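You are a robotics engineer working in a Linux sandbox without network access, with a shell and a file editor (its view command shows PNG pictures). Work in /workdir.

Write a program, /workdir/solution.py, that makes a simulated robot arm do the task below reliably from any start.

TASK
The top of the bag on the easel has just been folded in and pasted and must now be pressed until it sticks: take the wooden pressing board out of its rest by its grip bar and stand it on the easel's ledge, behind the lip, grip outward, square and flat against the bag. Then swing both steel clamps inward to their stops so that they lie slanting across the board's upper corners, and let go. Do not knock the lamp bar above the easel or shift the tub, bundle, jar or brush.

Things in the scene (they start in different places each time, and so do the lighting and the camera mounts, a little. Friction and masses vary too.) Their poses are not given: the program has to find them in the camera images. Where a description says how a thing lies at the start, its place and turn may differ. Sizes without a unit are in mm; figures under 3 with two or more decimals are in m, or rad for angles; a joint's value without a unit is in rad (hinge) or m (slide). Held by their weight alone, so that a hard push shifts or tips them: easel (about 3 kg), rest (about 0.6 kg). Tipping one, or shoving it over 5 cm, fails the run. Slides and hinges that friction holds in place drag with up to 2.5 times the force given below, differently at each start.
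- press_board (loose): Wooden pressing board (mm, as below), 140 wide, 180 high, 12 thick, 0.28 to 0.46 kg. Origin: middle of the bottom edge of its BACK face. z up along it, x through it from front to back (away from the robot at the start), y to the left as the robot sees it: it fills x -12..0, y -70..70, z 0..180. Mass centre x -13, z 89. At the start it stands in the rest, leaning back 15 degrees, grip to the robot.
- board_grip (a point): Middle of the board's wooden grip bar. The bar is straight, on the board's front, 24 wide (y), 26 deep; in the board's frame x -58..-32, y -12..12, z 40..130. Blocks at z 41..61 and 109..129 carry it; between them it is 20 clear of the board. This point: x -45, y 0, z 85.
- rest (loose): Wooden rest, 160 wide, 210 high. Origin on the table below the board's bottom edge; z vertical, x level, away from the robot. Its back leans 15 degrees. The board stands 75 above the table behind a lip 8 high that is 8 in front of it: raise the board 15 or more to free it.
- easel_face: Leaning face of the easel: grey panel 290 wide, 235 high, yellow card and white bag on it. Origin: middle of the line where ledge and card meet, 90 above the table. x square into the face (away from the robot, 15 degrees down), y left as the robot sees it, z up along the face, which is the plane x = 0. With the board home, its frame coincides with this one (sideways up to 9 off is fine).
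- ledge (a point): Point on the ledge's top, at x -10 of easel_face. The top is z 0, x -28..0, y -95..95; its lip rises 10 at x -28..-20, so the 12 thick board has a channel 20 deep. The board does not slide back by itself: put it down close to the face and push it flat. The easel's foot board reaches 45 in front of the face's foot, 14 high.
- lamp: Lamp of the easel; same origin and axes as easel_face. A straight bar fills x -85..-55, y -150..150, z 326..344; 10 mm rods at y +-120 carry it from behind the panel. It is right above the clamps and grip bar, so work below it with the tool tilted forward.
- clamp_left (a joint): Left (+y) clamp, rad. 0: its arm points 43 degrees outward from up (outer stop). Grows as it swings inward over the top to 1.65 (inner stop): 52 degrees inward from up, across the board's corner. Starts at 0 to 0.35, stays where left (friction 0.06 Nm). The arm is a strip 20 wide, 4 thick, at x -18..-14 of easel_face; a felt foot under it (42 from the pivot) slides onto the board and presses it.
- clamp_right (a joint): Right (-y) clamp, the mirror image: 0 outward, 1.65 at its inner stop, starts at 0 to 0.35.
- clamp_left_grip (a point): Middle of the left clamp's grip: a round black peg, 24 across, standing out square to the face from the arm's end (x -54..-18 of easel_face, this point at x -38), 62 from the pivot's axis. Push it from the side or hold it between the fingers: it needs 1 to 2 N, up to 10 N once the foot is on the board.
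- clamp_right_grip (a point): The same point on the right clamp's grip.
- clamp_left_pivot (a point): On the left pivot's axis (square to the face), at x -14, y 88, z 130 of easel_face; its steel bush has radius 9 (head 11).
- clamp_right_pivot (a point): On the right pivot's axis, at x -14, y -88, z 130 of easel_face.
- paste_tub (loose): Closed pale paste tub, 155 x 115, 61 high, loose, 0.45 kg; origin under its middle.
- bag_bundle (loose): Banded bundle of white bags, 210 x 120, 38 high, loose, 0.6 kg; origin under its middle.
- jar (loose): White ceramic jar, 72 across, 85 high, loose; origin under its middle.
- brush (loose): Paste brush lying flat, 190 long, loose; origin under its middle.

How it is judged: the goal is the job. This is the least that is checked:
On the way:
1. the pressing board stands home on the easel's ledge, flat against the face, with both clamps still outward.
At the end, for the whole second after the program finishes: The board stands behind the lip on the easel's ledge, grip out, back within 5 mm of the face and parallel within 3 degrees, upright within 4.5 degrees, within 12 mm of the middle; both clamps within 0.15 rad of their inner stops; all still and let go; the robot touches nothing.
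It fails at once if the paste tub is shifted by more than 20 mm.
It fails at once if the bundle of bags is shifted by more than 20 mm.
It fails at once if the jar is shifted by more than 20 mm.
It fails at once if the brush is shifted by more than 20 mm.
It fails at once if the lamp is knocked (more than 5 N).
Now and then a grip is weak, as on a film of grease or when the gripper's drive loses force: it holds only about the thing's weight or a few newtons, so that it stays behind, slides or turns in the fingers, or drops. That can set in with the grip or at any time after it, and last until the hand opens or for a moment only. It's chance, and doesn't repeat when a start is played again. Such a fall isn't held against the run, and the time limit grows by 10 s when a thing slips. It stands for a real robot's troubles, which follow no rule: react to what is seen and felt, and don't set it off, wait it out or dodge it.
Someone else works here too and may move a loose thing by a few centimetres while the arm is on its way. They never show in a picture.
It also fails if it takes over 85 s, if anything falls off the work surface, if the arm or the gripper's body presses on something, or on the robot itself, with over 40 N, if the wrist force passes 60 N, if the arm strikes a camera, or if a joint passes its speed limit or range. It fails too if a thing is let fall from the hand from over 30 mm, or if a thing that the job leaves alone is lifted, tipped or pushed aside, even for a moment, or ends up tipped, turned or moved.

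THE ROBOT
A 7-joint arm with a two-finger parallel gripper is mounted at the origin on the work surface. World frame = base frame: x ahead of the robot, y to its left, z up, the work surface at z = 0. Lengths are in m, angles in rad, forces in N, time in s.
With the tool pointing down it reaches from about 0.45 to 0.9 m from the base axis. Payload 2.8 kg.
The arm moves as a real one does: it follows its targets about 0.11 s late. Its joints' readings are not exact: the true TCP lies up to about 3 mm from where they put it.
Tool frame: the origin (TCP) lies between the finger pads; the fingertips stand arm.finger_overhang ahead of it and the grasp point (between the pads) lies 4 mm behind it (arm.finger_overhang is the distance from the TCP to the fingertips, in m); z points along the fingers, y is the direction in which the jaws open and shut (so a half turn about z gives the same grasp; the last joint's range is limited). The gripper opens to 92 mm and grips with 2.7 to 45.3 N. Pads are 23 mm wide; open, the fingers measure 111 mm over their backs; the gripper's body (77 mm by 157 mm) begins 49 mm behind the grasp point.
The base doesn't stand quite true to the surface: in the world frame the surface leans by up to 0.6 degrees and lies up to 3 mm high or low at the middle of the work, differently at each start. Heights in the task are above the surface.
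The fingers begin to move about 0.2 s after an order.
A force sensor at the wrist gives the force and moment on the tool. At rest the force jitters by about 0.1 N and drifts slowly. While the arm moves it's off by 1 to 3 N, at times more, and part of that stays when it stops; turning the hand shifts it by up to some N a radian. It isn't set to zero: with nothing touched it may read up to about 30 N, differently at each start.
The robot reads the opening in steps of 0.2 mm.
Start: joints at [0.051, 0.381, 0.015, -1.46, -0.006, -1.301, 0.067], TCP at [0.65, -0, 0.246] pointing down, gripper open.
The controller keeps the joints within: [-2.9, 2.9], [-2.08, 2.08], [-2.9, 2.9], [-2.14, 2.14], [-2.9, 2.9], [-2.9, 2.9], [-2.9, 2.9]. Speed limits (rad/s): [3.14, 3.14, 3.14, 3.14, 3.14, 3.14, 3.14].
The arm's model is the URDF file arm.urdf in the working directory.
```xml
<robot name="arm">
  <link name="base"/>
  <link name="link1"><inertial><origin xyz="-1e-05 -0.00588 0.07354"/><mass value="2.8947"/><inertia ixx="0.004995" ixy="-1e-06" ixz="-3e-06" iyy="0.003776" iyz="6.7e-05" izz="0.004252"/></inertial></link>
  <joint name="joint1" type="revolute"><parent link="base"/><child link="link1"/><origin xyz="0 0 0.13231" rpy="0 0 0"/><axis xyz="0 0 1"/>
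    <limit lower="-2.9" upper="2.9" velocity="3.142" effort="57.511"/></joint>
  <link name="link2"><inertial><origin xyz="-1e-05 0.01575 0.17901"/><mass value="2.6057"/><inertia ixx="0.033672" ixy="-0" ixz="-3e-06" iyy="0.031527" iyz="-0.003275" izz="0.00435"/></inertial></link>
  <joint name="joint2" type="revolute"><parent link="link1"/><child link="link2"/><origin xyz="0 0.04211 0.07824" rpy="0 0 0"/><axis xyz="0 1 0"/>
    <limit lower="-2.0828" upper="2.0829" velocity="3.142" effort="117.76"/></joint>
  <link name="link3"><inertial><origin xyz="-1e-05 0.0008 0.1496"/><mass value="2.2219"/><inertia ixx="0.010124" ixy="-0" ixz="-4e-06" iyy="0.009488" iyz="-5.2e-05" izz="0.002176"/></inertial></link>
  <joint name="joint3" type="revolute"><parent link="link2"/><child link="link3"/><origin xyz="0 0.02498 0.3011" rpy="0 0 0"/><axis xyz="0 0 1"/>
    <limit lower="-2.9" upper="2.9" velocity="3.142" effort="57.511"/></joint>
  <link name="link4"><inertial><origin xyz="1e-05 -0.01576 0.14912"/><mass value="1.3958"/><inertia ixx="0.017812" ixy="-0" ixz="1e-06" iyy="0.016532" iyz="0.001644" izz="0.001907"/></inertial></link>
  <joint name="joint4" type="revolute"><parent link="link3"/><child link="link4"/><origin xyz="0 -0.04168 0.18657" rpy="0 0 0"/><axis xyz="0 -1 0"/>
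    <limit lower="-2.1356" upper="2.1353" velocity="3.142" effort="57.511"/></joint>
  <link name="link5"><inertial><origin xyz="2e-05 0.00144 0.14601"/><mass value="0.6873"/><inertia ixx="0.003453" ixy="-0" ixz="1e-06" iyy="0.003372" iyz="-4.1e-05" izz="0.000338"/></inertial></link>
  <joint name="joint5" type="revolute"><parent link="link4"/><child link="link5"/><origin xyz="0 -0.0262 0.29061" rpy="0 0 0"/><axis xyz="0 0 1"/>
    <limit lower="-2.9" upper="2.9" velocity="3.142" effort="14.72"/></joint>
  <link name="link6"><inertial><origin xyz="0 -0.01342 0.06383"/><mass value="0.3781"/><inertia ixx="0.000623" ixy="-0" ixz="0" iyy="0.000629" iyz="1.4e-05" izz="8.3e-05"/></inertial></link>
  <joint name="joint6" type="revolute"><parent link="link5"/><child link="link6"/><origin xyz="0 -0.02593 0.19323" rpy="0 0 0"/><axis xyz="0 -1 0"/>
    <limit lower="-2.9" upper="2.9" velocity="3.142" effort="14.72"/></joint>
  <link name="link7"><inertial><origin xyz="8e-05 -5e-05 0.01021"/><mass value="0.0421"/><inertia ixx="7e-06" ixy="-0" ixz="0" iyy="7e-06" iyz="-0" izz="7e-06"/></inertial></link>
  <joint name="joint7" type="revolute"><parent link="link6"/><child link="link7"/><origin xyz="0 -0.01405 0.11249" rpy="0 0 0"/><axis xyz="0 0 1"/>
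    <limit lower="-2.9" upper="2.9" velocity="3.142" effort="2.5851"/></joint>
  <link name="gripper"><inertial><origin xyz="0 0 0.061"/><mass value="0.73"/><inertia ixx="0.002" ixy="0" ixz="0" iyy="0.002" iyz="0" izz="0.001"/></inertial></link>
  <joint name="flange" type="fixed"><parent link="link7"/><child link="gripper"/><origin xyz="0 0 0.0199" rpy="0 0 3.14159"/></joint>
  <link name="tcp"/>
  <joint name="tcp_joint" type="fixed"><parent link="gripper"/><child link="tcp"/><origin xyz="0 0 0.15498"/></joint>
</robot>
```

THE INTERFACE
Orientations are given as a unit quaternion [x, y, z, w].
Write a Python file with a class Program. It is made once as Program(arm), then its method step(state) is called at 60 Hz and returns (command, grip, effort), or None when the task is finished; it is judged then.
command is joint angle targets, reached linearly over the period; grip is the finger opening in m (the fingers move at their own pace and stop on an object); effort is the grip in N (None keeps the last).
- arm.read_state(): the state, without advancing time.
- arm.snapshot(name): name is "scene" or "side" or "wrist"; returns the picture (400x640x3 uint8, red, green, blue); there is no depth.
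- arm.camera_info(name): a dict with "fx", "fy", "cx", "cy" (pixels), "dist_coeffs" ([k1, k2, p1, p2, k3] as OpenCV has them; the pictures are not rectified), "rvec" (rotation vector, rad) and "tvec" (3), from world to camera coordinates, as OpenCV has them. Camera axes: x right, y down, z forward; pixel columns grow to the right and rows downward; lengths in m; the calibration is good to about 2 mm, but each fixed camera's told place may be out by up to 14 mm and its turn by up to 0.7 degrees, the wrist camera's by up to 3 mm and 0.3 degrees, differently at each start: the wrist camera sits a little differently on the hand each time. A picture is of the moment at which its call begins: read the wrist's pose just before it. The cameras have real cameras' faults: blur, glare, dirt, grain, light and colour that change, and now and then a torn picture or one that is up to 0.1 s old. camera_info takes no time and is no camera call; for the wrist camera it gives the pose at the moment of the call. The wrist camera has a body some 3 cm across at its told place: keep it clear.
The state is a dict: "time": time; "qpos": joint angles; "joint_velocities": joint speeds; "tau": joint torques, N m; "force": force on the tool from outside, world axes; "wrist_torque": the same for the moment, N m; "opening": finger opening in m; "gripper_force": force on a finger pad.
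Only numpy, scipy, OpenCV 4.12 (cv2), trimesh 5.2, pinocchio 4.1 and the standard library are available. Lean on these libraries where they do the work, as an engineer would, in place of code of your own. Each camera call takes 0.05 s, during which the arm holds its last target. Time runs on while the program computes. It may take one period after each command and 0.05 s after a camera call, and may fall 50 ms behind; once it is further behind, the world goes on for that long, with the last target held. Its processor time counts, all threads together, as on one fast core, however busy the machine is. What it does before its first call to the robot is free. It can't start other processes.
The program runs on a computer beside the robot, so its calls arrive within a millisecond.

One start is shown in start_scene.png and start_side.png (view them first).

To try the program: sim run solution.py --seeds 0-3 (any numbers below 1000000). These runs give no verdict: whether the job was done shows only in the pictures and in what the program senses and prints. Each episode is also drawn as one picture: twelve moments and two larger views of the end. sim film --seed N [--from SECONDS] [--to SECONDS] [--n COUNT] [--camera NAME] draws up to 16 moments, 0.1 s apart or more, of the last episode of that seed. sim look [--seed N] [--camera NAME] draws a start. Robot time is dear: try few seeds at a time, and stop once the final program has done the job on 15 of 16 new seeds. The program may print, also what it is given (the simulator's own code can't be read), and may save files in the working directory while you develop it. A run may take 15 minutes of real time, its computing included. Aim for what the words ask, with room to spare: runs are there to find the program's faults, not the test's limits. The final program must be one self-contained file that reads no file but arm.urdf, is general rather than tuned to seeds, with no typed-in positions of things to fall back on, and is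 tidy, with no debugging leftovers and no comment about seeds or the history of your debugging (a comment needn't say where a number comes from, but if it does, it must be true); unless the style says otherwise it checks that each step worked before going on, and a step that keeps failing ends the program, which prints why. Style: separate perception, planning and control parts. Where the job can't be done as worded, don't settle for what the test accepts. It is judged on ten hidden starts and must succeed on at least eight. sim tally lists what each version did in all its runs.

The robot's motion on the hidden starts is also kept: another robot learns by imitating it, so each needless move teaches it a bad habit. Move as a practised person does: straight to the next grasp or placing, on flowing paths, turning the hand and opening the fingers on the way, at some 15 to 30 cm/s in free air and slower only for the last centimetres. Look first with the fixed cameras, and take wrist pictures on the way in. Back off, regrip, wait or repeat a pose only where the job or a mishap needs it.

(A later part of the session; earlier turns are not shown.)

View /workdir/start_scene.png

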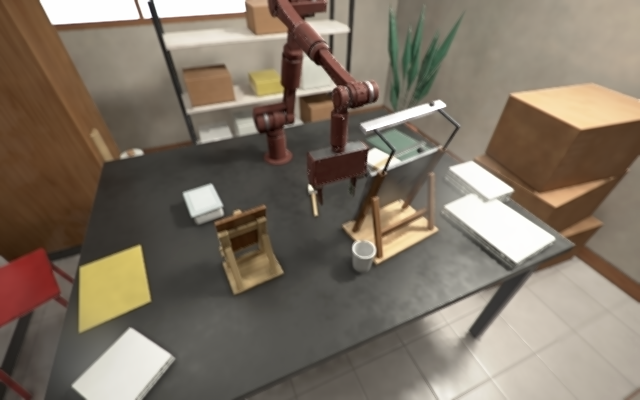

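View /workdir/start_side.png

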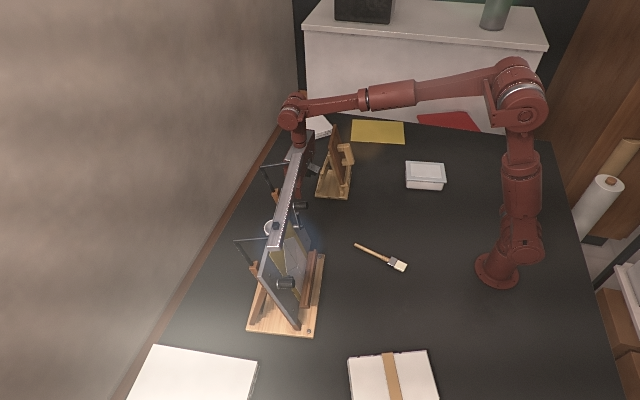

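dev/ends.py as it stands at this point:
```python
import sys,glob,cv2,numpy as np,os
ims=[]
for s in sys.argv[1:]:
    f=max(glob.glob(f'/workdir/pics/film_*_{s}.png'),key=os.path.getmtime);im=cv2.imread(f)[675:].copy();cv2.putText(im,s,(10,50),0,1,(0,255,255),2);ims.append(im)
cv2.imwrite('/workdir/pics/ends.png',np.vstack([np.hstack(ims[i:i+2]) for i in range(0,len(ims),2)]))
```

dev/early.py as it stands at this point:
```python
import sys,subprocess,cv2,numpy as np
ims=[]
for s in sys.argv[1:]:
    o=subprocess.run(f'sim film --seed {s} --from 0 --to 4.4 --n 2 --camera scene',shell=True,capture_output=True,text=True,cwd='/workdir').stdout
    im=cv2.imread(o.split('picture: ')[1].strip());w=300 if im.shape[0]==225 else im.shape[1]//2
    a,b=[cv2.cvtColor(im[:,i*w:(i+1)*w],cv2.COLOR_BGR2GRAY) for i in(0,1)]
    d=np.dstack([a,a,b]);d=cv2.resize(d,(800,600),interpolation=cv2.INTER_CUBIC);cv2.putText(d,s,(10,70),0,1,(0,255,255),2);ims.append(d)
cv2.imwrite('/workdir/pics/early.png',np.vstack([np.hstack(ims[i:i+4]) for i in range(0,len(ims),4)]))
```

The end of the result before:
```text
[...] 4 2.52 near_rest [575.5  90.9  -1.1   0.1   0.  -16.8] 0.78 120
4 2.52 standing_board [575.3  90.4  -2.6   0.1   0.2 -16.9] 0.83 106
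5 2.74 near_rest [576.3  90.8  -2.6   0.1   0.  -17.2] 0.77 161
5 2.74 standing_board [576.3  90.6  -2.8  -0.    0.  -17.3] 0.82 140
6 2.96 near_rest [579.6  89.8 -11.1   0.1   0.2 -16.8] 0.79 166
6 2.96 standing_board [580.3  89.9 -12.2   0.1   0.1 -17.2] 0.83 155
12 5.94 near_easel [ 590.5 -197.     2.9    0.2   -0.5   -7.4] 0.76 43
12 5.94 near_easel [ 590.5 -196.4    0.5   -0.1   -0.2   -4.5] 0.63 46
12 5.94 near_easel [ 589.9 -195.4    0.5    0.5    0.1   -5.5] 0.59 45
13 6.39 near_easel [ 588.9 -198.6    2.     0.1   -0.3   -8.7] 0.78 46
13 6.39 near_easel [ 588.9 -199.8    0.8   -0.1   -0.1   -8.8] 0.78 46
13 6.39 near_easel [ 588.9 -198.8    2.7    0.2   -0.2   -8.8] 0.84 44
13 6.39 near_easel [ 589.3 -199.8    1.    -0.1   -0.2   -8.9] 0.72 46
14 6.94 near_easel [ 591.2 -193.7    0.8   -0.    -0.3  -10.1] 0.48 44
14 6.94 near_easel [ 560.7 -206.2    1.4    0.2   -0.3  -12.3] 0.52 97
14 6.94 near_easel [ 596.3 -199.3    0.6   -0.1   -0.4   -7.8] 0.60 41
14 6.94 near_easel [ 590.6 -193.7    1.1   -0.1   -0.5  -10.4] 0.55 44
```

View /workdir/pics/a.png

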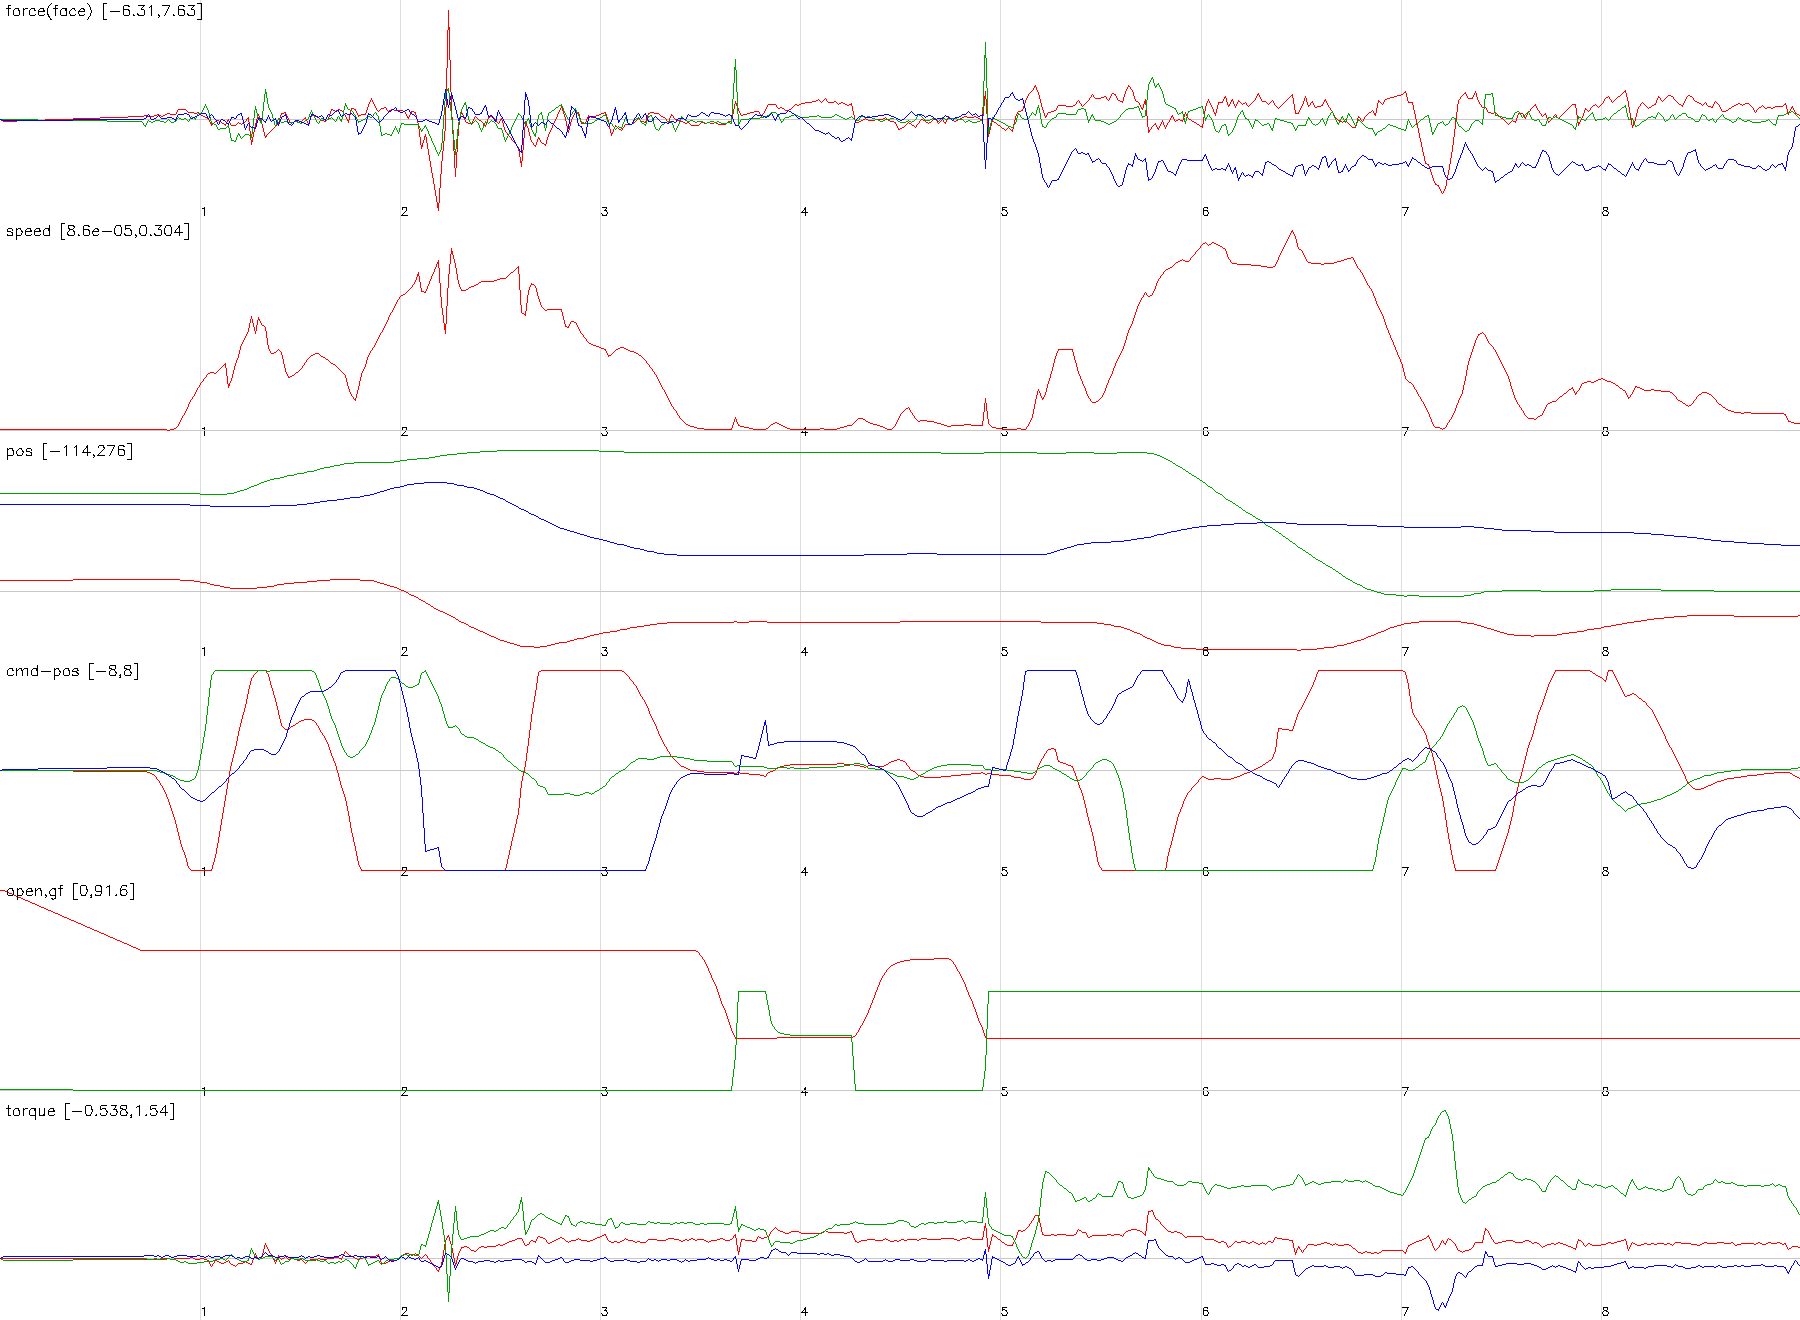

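```bash
cd /workdir && python3 - <<'E'
import ast,re
s=open('solution.py').read();t=ast.parse(s);names=set()
for n in ast.walk(t):
    if isinstance(n,(ast.FunctionDef,ast.ClassDef)):names.add(n.name)
    if isinstance(n,ast.Name) and isinstance(n.ctx,ast.Store):names.add(n.id)
    if isinstance(n,ast.Attribute) and isinstance(n.ctx,ast.Store):names.add(n.attr)
    if isinstance(n,ast.alias):names.add(n.asname or n.name)
print([n for n in names if len(re.findall(r'\b'+n+r'\b',s))<2])
E
sed -n '/^def hand_balls/,/^BOARD_BALLS/p;/    def job/,/    def persist/p;/    def get_out/,/    def aim_at_bar/p' solution.py; md5sum solution.py; sim run solution.py --seeds 400-403 | grep -v drawn; python3 dev/ends.py 400 401 402 403; timeout 200 python3 dev/early.py 400 401 402 403; sim tally | tail -1
```

View /workdir/pics/ends.png

View /workdir/pics/early.png

```text
['__len__', 'Program']
def hand_balls(opening):
    """Balls (x, y, z, radius) in the tool frame that cover the hand and its camera."""
    finger = opening / MM / 2 + 5
    return MM * np.vstack([grid((-6, 6), (-finger, finger), (2, -14, -30, -46), (7,)),
                           grid((0,), (-56, -28, 0, 28, 56), (-76, -104, -132), (27,)),
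                           grid((-16, 16), (-72, -36, 36, 72), (-60, -148), (9,)),
                           grid((-16, 16), (-72, 72), (-82, -104, -126), (9,)),
                           grid((0,), (0,), (-175, -210), (32,)),
                           [(76, -18.5, -135.5, 20)]])


def hand_solids(opening):
    """Body, fingers, camera and last link as boxes of their true size in the tool frame."""
    gap = opening / MM / 2
    return [box((-22, 22), (-78.5, 78.5), (-155, -53), MASK),
            *(box((-12, 12), (side * gap, side * (gap + 11)), (-53, 8), MASK) for side in (LEFT, RIGHT)),
            box((60, 92), (-35, -2), (-152, -119), MASK),
            box((-24, 24), (-24, 24), (-260, -155), MASK)]


BOARD_BALLS = MM * np.vstack([grid((-6,), (-64, 64), np.linspace(6, 174, 12), (7,)),
    def job(self):
        self.robot.grip(APPROACH_OPENING)
        yield
        if not any(self.vision.survey() for _ in range(3)):
            raise Failure("the fixed cameras don't show the easel and the rest")
        approach = yield from self.persist(self.get_out(), self.get_out, 3, "the hand is stuck between the stands")
        yield from self.persist(self.stand_board(approach), self.recover_board, 7,
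                                "the board can't be stood on the easel")
        self.note("the board stands on the easel")
        for side in (LEFT, RIGHT):
            yield from self.shut_clamp(side, in_position=side == LEFT)
        yield from self.finish()

    def persist(self, first, again, tries, complaint):
    def get_out(self, mishap=None):
        """Look at the stands and ease the hand out if they hem it in; return the path on to the grip bar."""
        robot, vision = self.robot, self.vision
        if mishap:
            robot.go([moved(robot.goal, *(6 * robot.force / np.linalg.norm(robot.force)))], self.SLOW)
            yield from self.wait(robot.remaining + 0.15)
        picture = vision.take("wrist")
        vision.see_easel(picture)
        vision.see_rest(picture)
        easel, rest = vision.easel.pose, vision.rest.pose
        way = plan_way_out(robot.goal, placed([LAMP, *LAMP_RODS], easel),
                           placed(EASEL, easel) + placed(REST + RESTING_BOARD, rest), vision.clamp_boxes())
        approach = plan_approach(way[-1] if way else robot.goal, vision.seat @ GRASP,
                                 vision.stands() + placed(BOARD, vision.seat))
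        yield
        if way:
            robot.go(way, self.STEADY)
            yield from self.move(0.3, 0.7 * self.BUMP)
        return approach

    def stand_board(self, approach):
        yield from self.reach_for_board(approach)
        yield from self.close_on_bar(self.vision.seat)
        yield from self.lift_out()
        yield from self.deliver()

    def reach_for_board(self, approach):
        """Go to the grip bar, correcting the aim with wrist pictures on the way."""
        robot, vision = self.robot, self.vision
        robot.follow(approach, self.FAST, 0.3)
        yield from self.move(0.8)
        for _ in range(3):
            yield from self.aim_at_bar()
            if (yield from self.go_onto_bar()):
                return
            self.note("the rest has been moved")
            robot.halt(0.5)
            robot.go([robot.goal @ shift(z=-25), standoff(vision.seat @ GRASP)], self.STEADY)
            yield from self.move(0.3)
        raise Mishap("the rest doesn't stay in its place")

    def aim_at_bar(self):
e231b00c4675507fcd5c7b104b11a90e  solution.py
seed 400: ran (19.05 s, 0.67 s of it while the program computed)
  peaks (forces smoothed over 0.04 s; joint_speed as a share of its limit): {'wrist_N': 11.69, 'joint_speed': 0.33}
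  printed:
      3.2 s  the grip has gone weak
     10.2 s  the board stands on the easel
     12.8 s  the left clamp is at its stop
     16.8 s  the right clamp is at its stop
     17.7 s  done
seed 401: ran (21.22 s, 0.79 s of it while the program computed)
  peaks (forces smoothed over 0.04 s; joint_speed as a share of its limit): {'wrist_N': 15.1, 'joint_speed': 0.39}; upsets: ['easel was moved 19 mm at 6.5 s']
  printed:
      6.7 s  the board has come down on the lip
     12.3 s  the board stands on the easel
     15.0 s  the left clamp is at its stop
     18.9 s  the right clamp is at its stop
     19.8 s  done
seed 402: ran (19.03 s, 0.77 s of it while the program computed)
  peaks (forces smoothed over 0.04 s; joint_speed as a share of its limit): {'wrist_N': 10.38, 'joint_speed': 0.36}; upsets: ['easel was moved 20 mm at 5.6 s']
  printed:
     10.2 s  the board stands on the easel
     12.9 s  the left clamp is at its stop
     16.8 s  the right clamp is at its stop
     17.7 s  done
seed 403: ran (18.28 s, 0.62 s of it while the program computed)
  peaks (forces smoothed over 0.04 s; joint_speed as a share of its limit): {'wrist_N': 9.63, 'joint_speed': 0.45}; upsets: ['easel was moved 28 mm at 5.4 s']
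  printed:
      9.6 s  the board stands on the easel
     12.2 s  the left clamp is at its stop
     16.1 s  the right clamp is at its stop
     16.9 s  done
4 run
version 22, solution.py as it stands: 4 runs, on seeds 400-403; peak wrist force 15 N, highest fall 0 mm, largest shift of a thing to be left alone 0 mm
```

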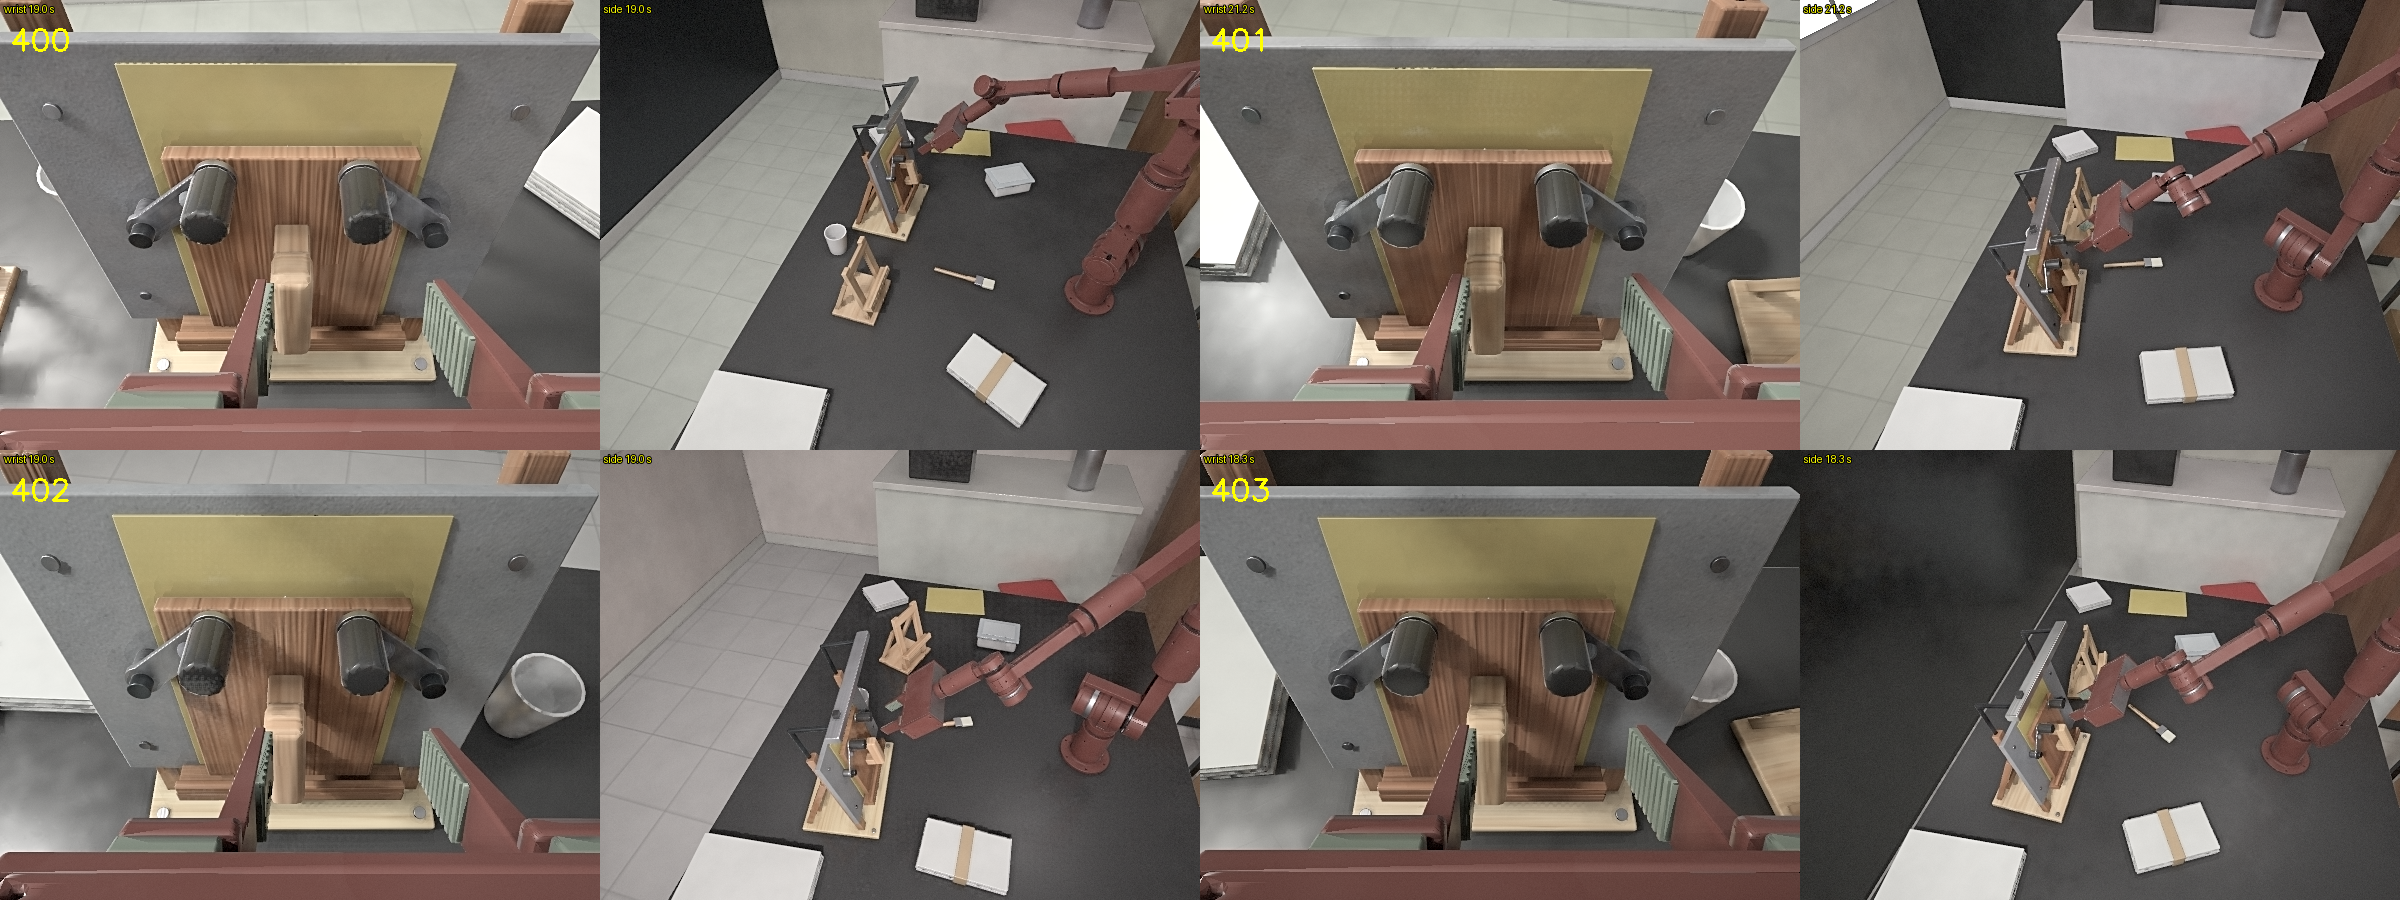

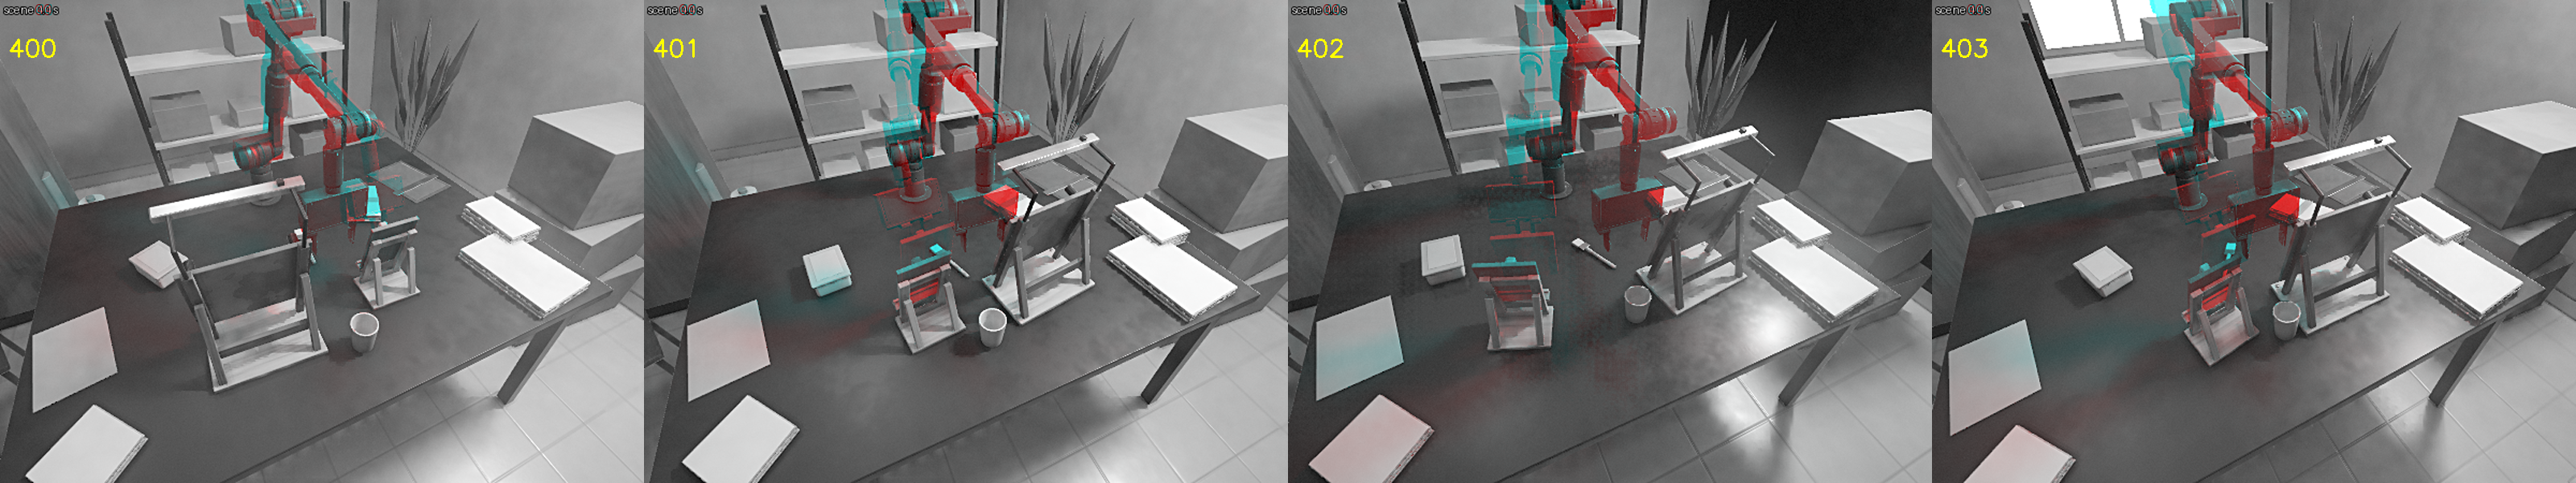

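```bash
cd /workdir && sim run solution.py --seeds 404-407 | grep -v drawn; python3 dev/ends.py 404 405 406 407; timeout 200 python3 dev/early.py 404 405 406 407; sim tally | tail -1
```

View /workdir/pics/ends.png

View /workdir/pics/early.png

```text
seed 404: ran (20.57 s, 0.53 s of it while the program computed)
  peaks (forces smoothed over 0.04 s; joint_speed as a share of its limit): {'wrist_N': 11.55, 'joint_speed': 0.46}; upsets: ['easel was moved 27 mm at 6.6 s']
  printed:
      6.6 s  the easel has been moved
     11.5 s  the board stands on the easel
     14.2 s  the left clamp is at its stop
     18.4 s  the right clamp is at its stop
     19.2 s  done
seed 405: ran (18.01 s, 0.49 s of it while the program computed)
  peaks (forces smoothed over 0.04 s; joint_speed as a share of its limit): {'wrist_N': 11.8, 'joint_speed': 0.4}
  printed:
      9.3 s  the board stands on the easel
     11.9 s  the left clamp is at its stop
     15.8 s  the right clamp is at its stop
     16.7 s  done
seed 406: ran (17.77 s, 0.49 s of it while the program computed)
  peaks (forces smoothed over 0.04 s; joint_speed as a share of its limit): {'wrist_N': 12.42, 'joint_speed': 0.37}
  printed:
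      9.0 s  the board stands on the easel
     11.7 s  the left clamp is at its stop
     15.6 s  the right clamp is at its stop
     16.4 s  done
seed 407: ran (18.07 s, 0.56 s of it while the program computed)
  peaks (forces smoothed over 0.04 s; joint_speed as a share of its limit): {'wrist_N': 8.67, 'joint_speed': 0.55}
  printed:
      9.4 s  the board stands on the easel
     11.9 s  the left clamp is at its stop
     15.9 s  the right clamp is at its stop
     16.7 s  done
4 run
version 22, solution.py as it stands: 8 runs, on seeds 400-407; peak wrist force 15 N, highest fall 0 mm, largest shift of a thing to be left alone 0 mm
```

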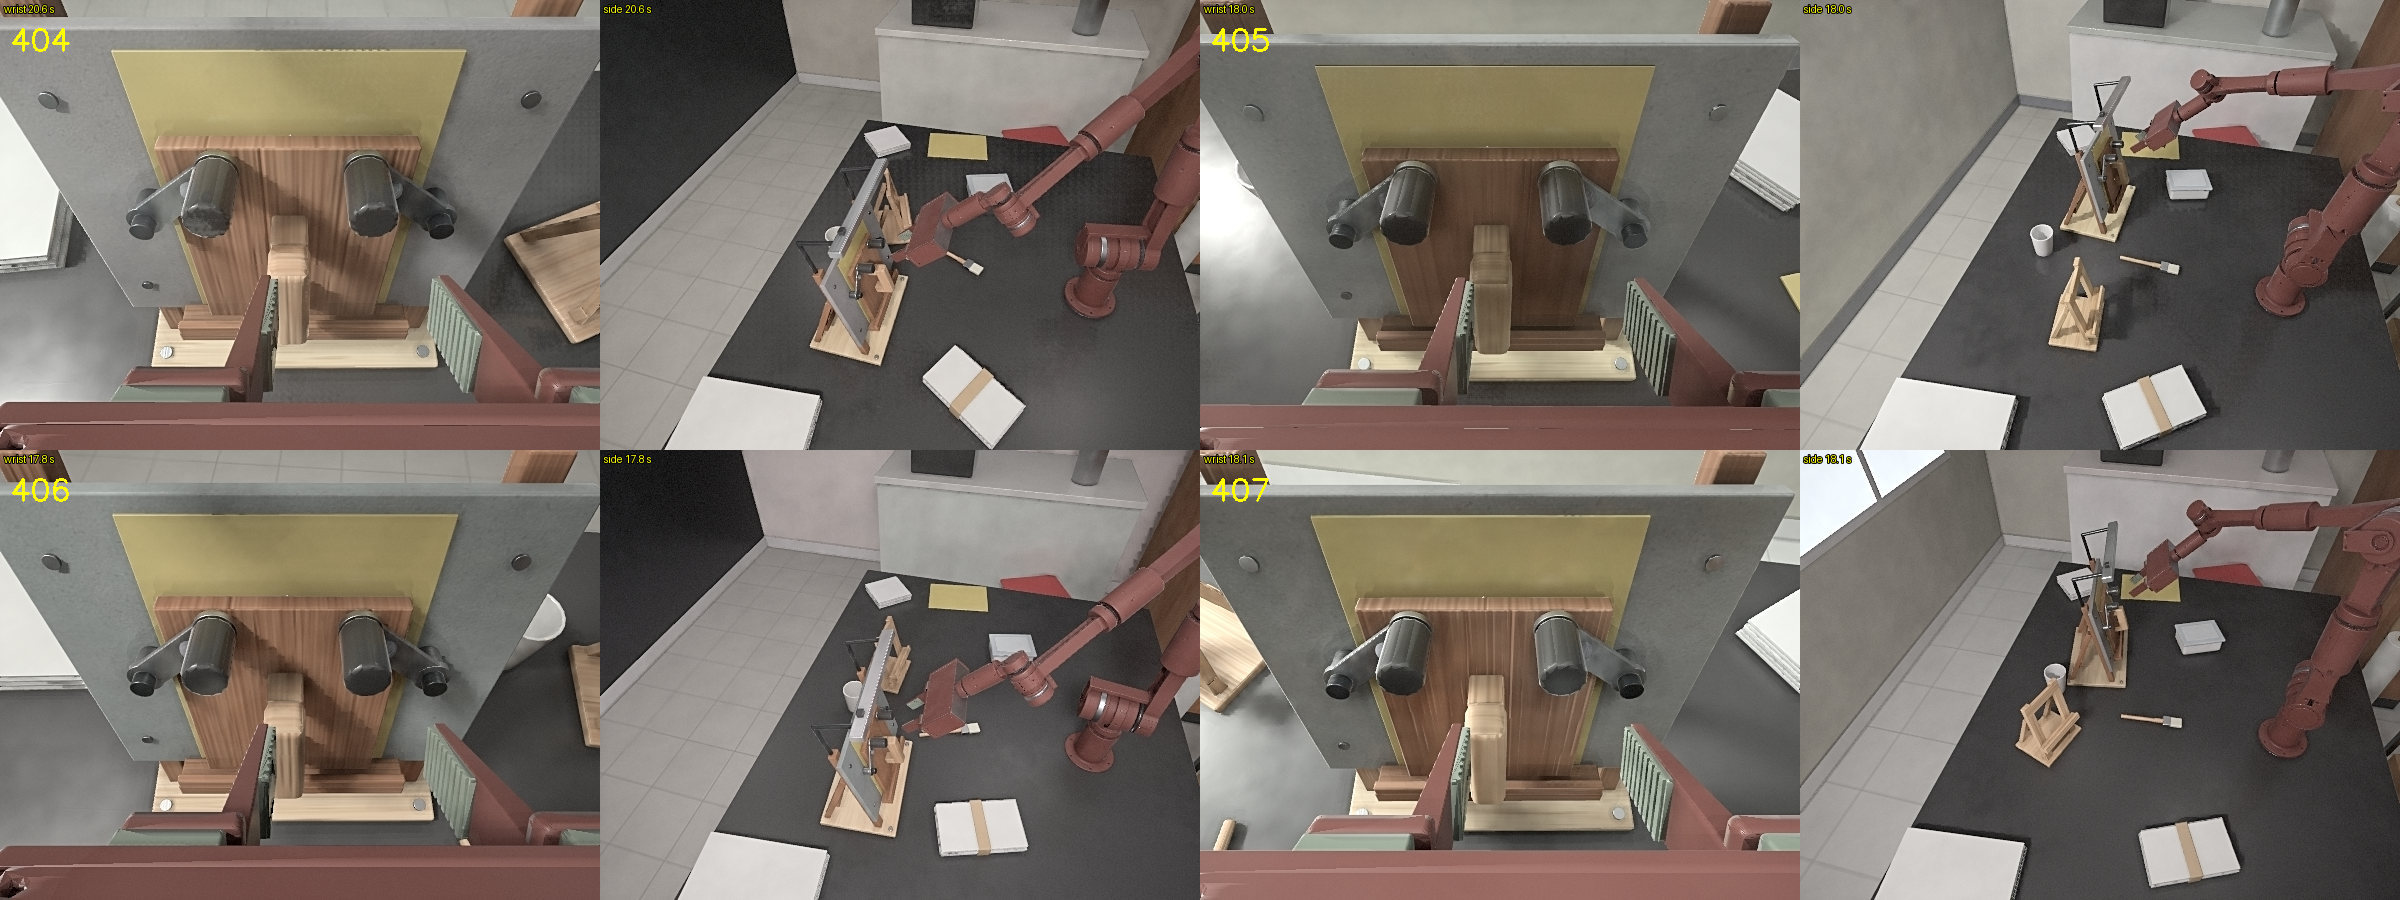

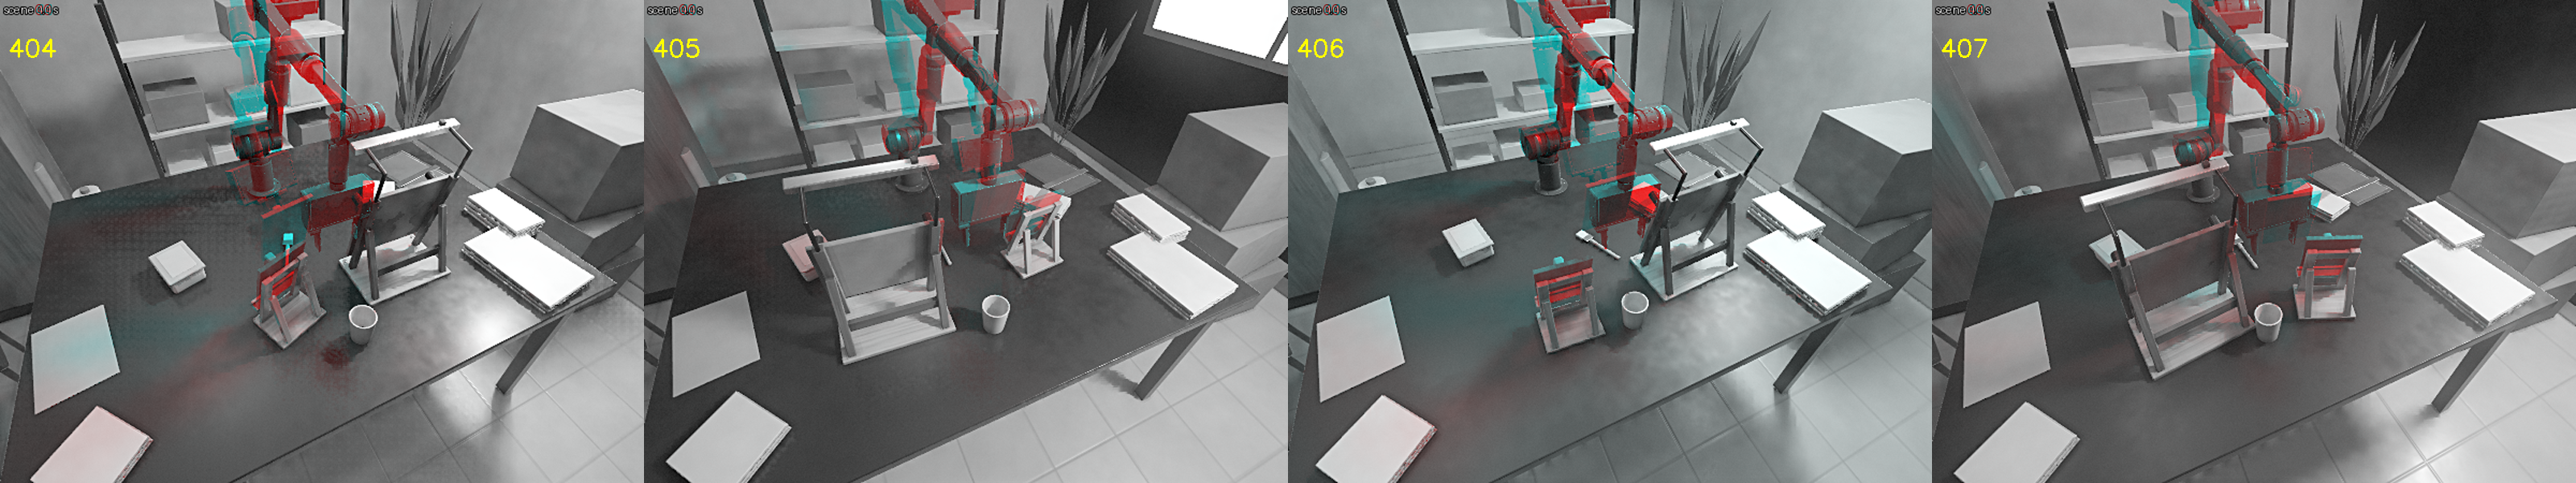

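```bash
cd /workdir && sim run solution.py --seeds 408-411 | grep -v drawn; python3 dev/ends.py 408 409 410 411; timeout 200 python3 dev/early.py 408 409 410 411; sim tally | tail -1
```

View /workdir/pics/ends.png

View /workdir/pics/early.png

```text
seed 408: ran (17.76 s, 0.56 s of it while the program computed)
  peaks (forces smoothed over 0.04 s; joint_speed as a share of its limit): {'wrist_N': 9.46, 'joint_speed': 0.4}; upsets: ['easel was moved 26 mm at 4.8 s']
  printed:
      9.0 s  the board stands on the easel
     11.6 s  the left clamp is at its stop
     15.5 s  the right clamp is at its stop
     16.4 s  done
seed 409: ran (19.63 s, 0.58 s of it while the program computed)
  peaks (forces smoothed over 0.04 s; joint_speed as a share of its limit): {'wrist_N': 14.95, 'joint_speed': 0.42}
  printed:
      3.4 s  the grip has gone weak
     10.8 s  the board stands on the easel
     13.4 s  the left clamp is at its stop
     17.4 s  the right clamp is at its stop
     18.3 s  done
seed 410: ran (18.44 s, 0.61 s of it while the program computed)
  peaks (forces smoothed over 0.04 s; joint_speed as a share of its limit): {'wrist_N': 12.64, 'joint_speed': 0.43}
  printed:
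      9.5 s  the board stands on the easel
     12.2 s  the left clamp is at its stop
     16.2 s  the right clamp is at its stop
     17.1 s  done
seed 411: ran (24.35 s, 0.67 s of it while the program computed)
  peaks (forces smoothed over 0.04 s; joint_speed as a share of its limit): {'wrist_N': 10.96, 'joint_speed': 0.4}; upsets: ['easel was moved 29 mm at 6.6 s']
  printed:
      6.9 s  the board has come down on the lip
      9.2 s  the easel can't be made out
     10.6 s  the easel has been moved
     15.3 s  the board stands on the easel
     17.9 s  the left clamp is at its stop
     22.1 s  the right clamp is at its stop
     23.0 s  done
4 run
version 22, solution.py as it stands: 12 runs, on seeds 400-411; peak wrist force 15 N, highest fall 0 mm, largest shift of a thing to be left alone 2 mm
```

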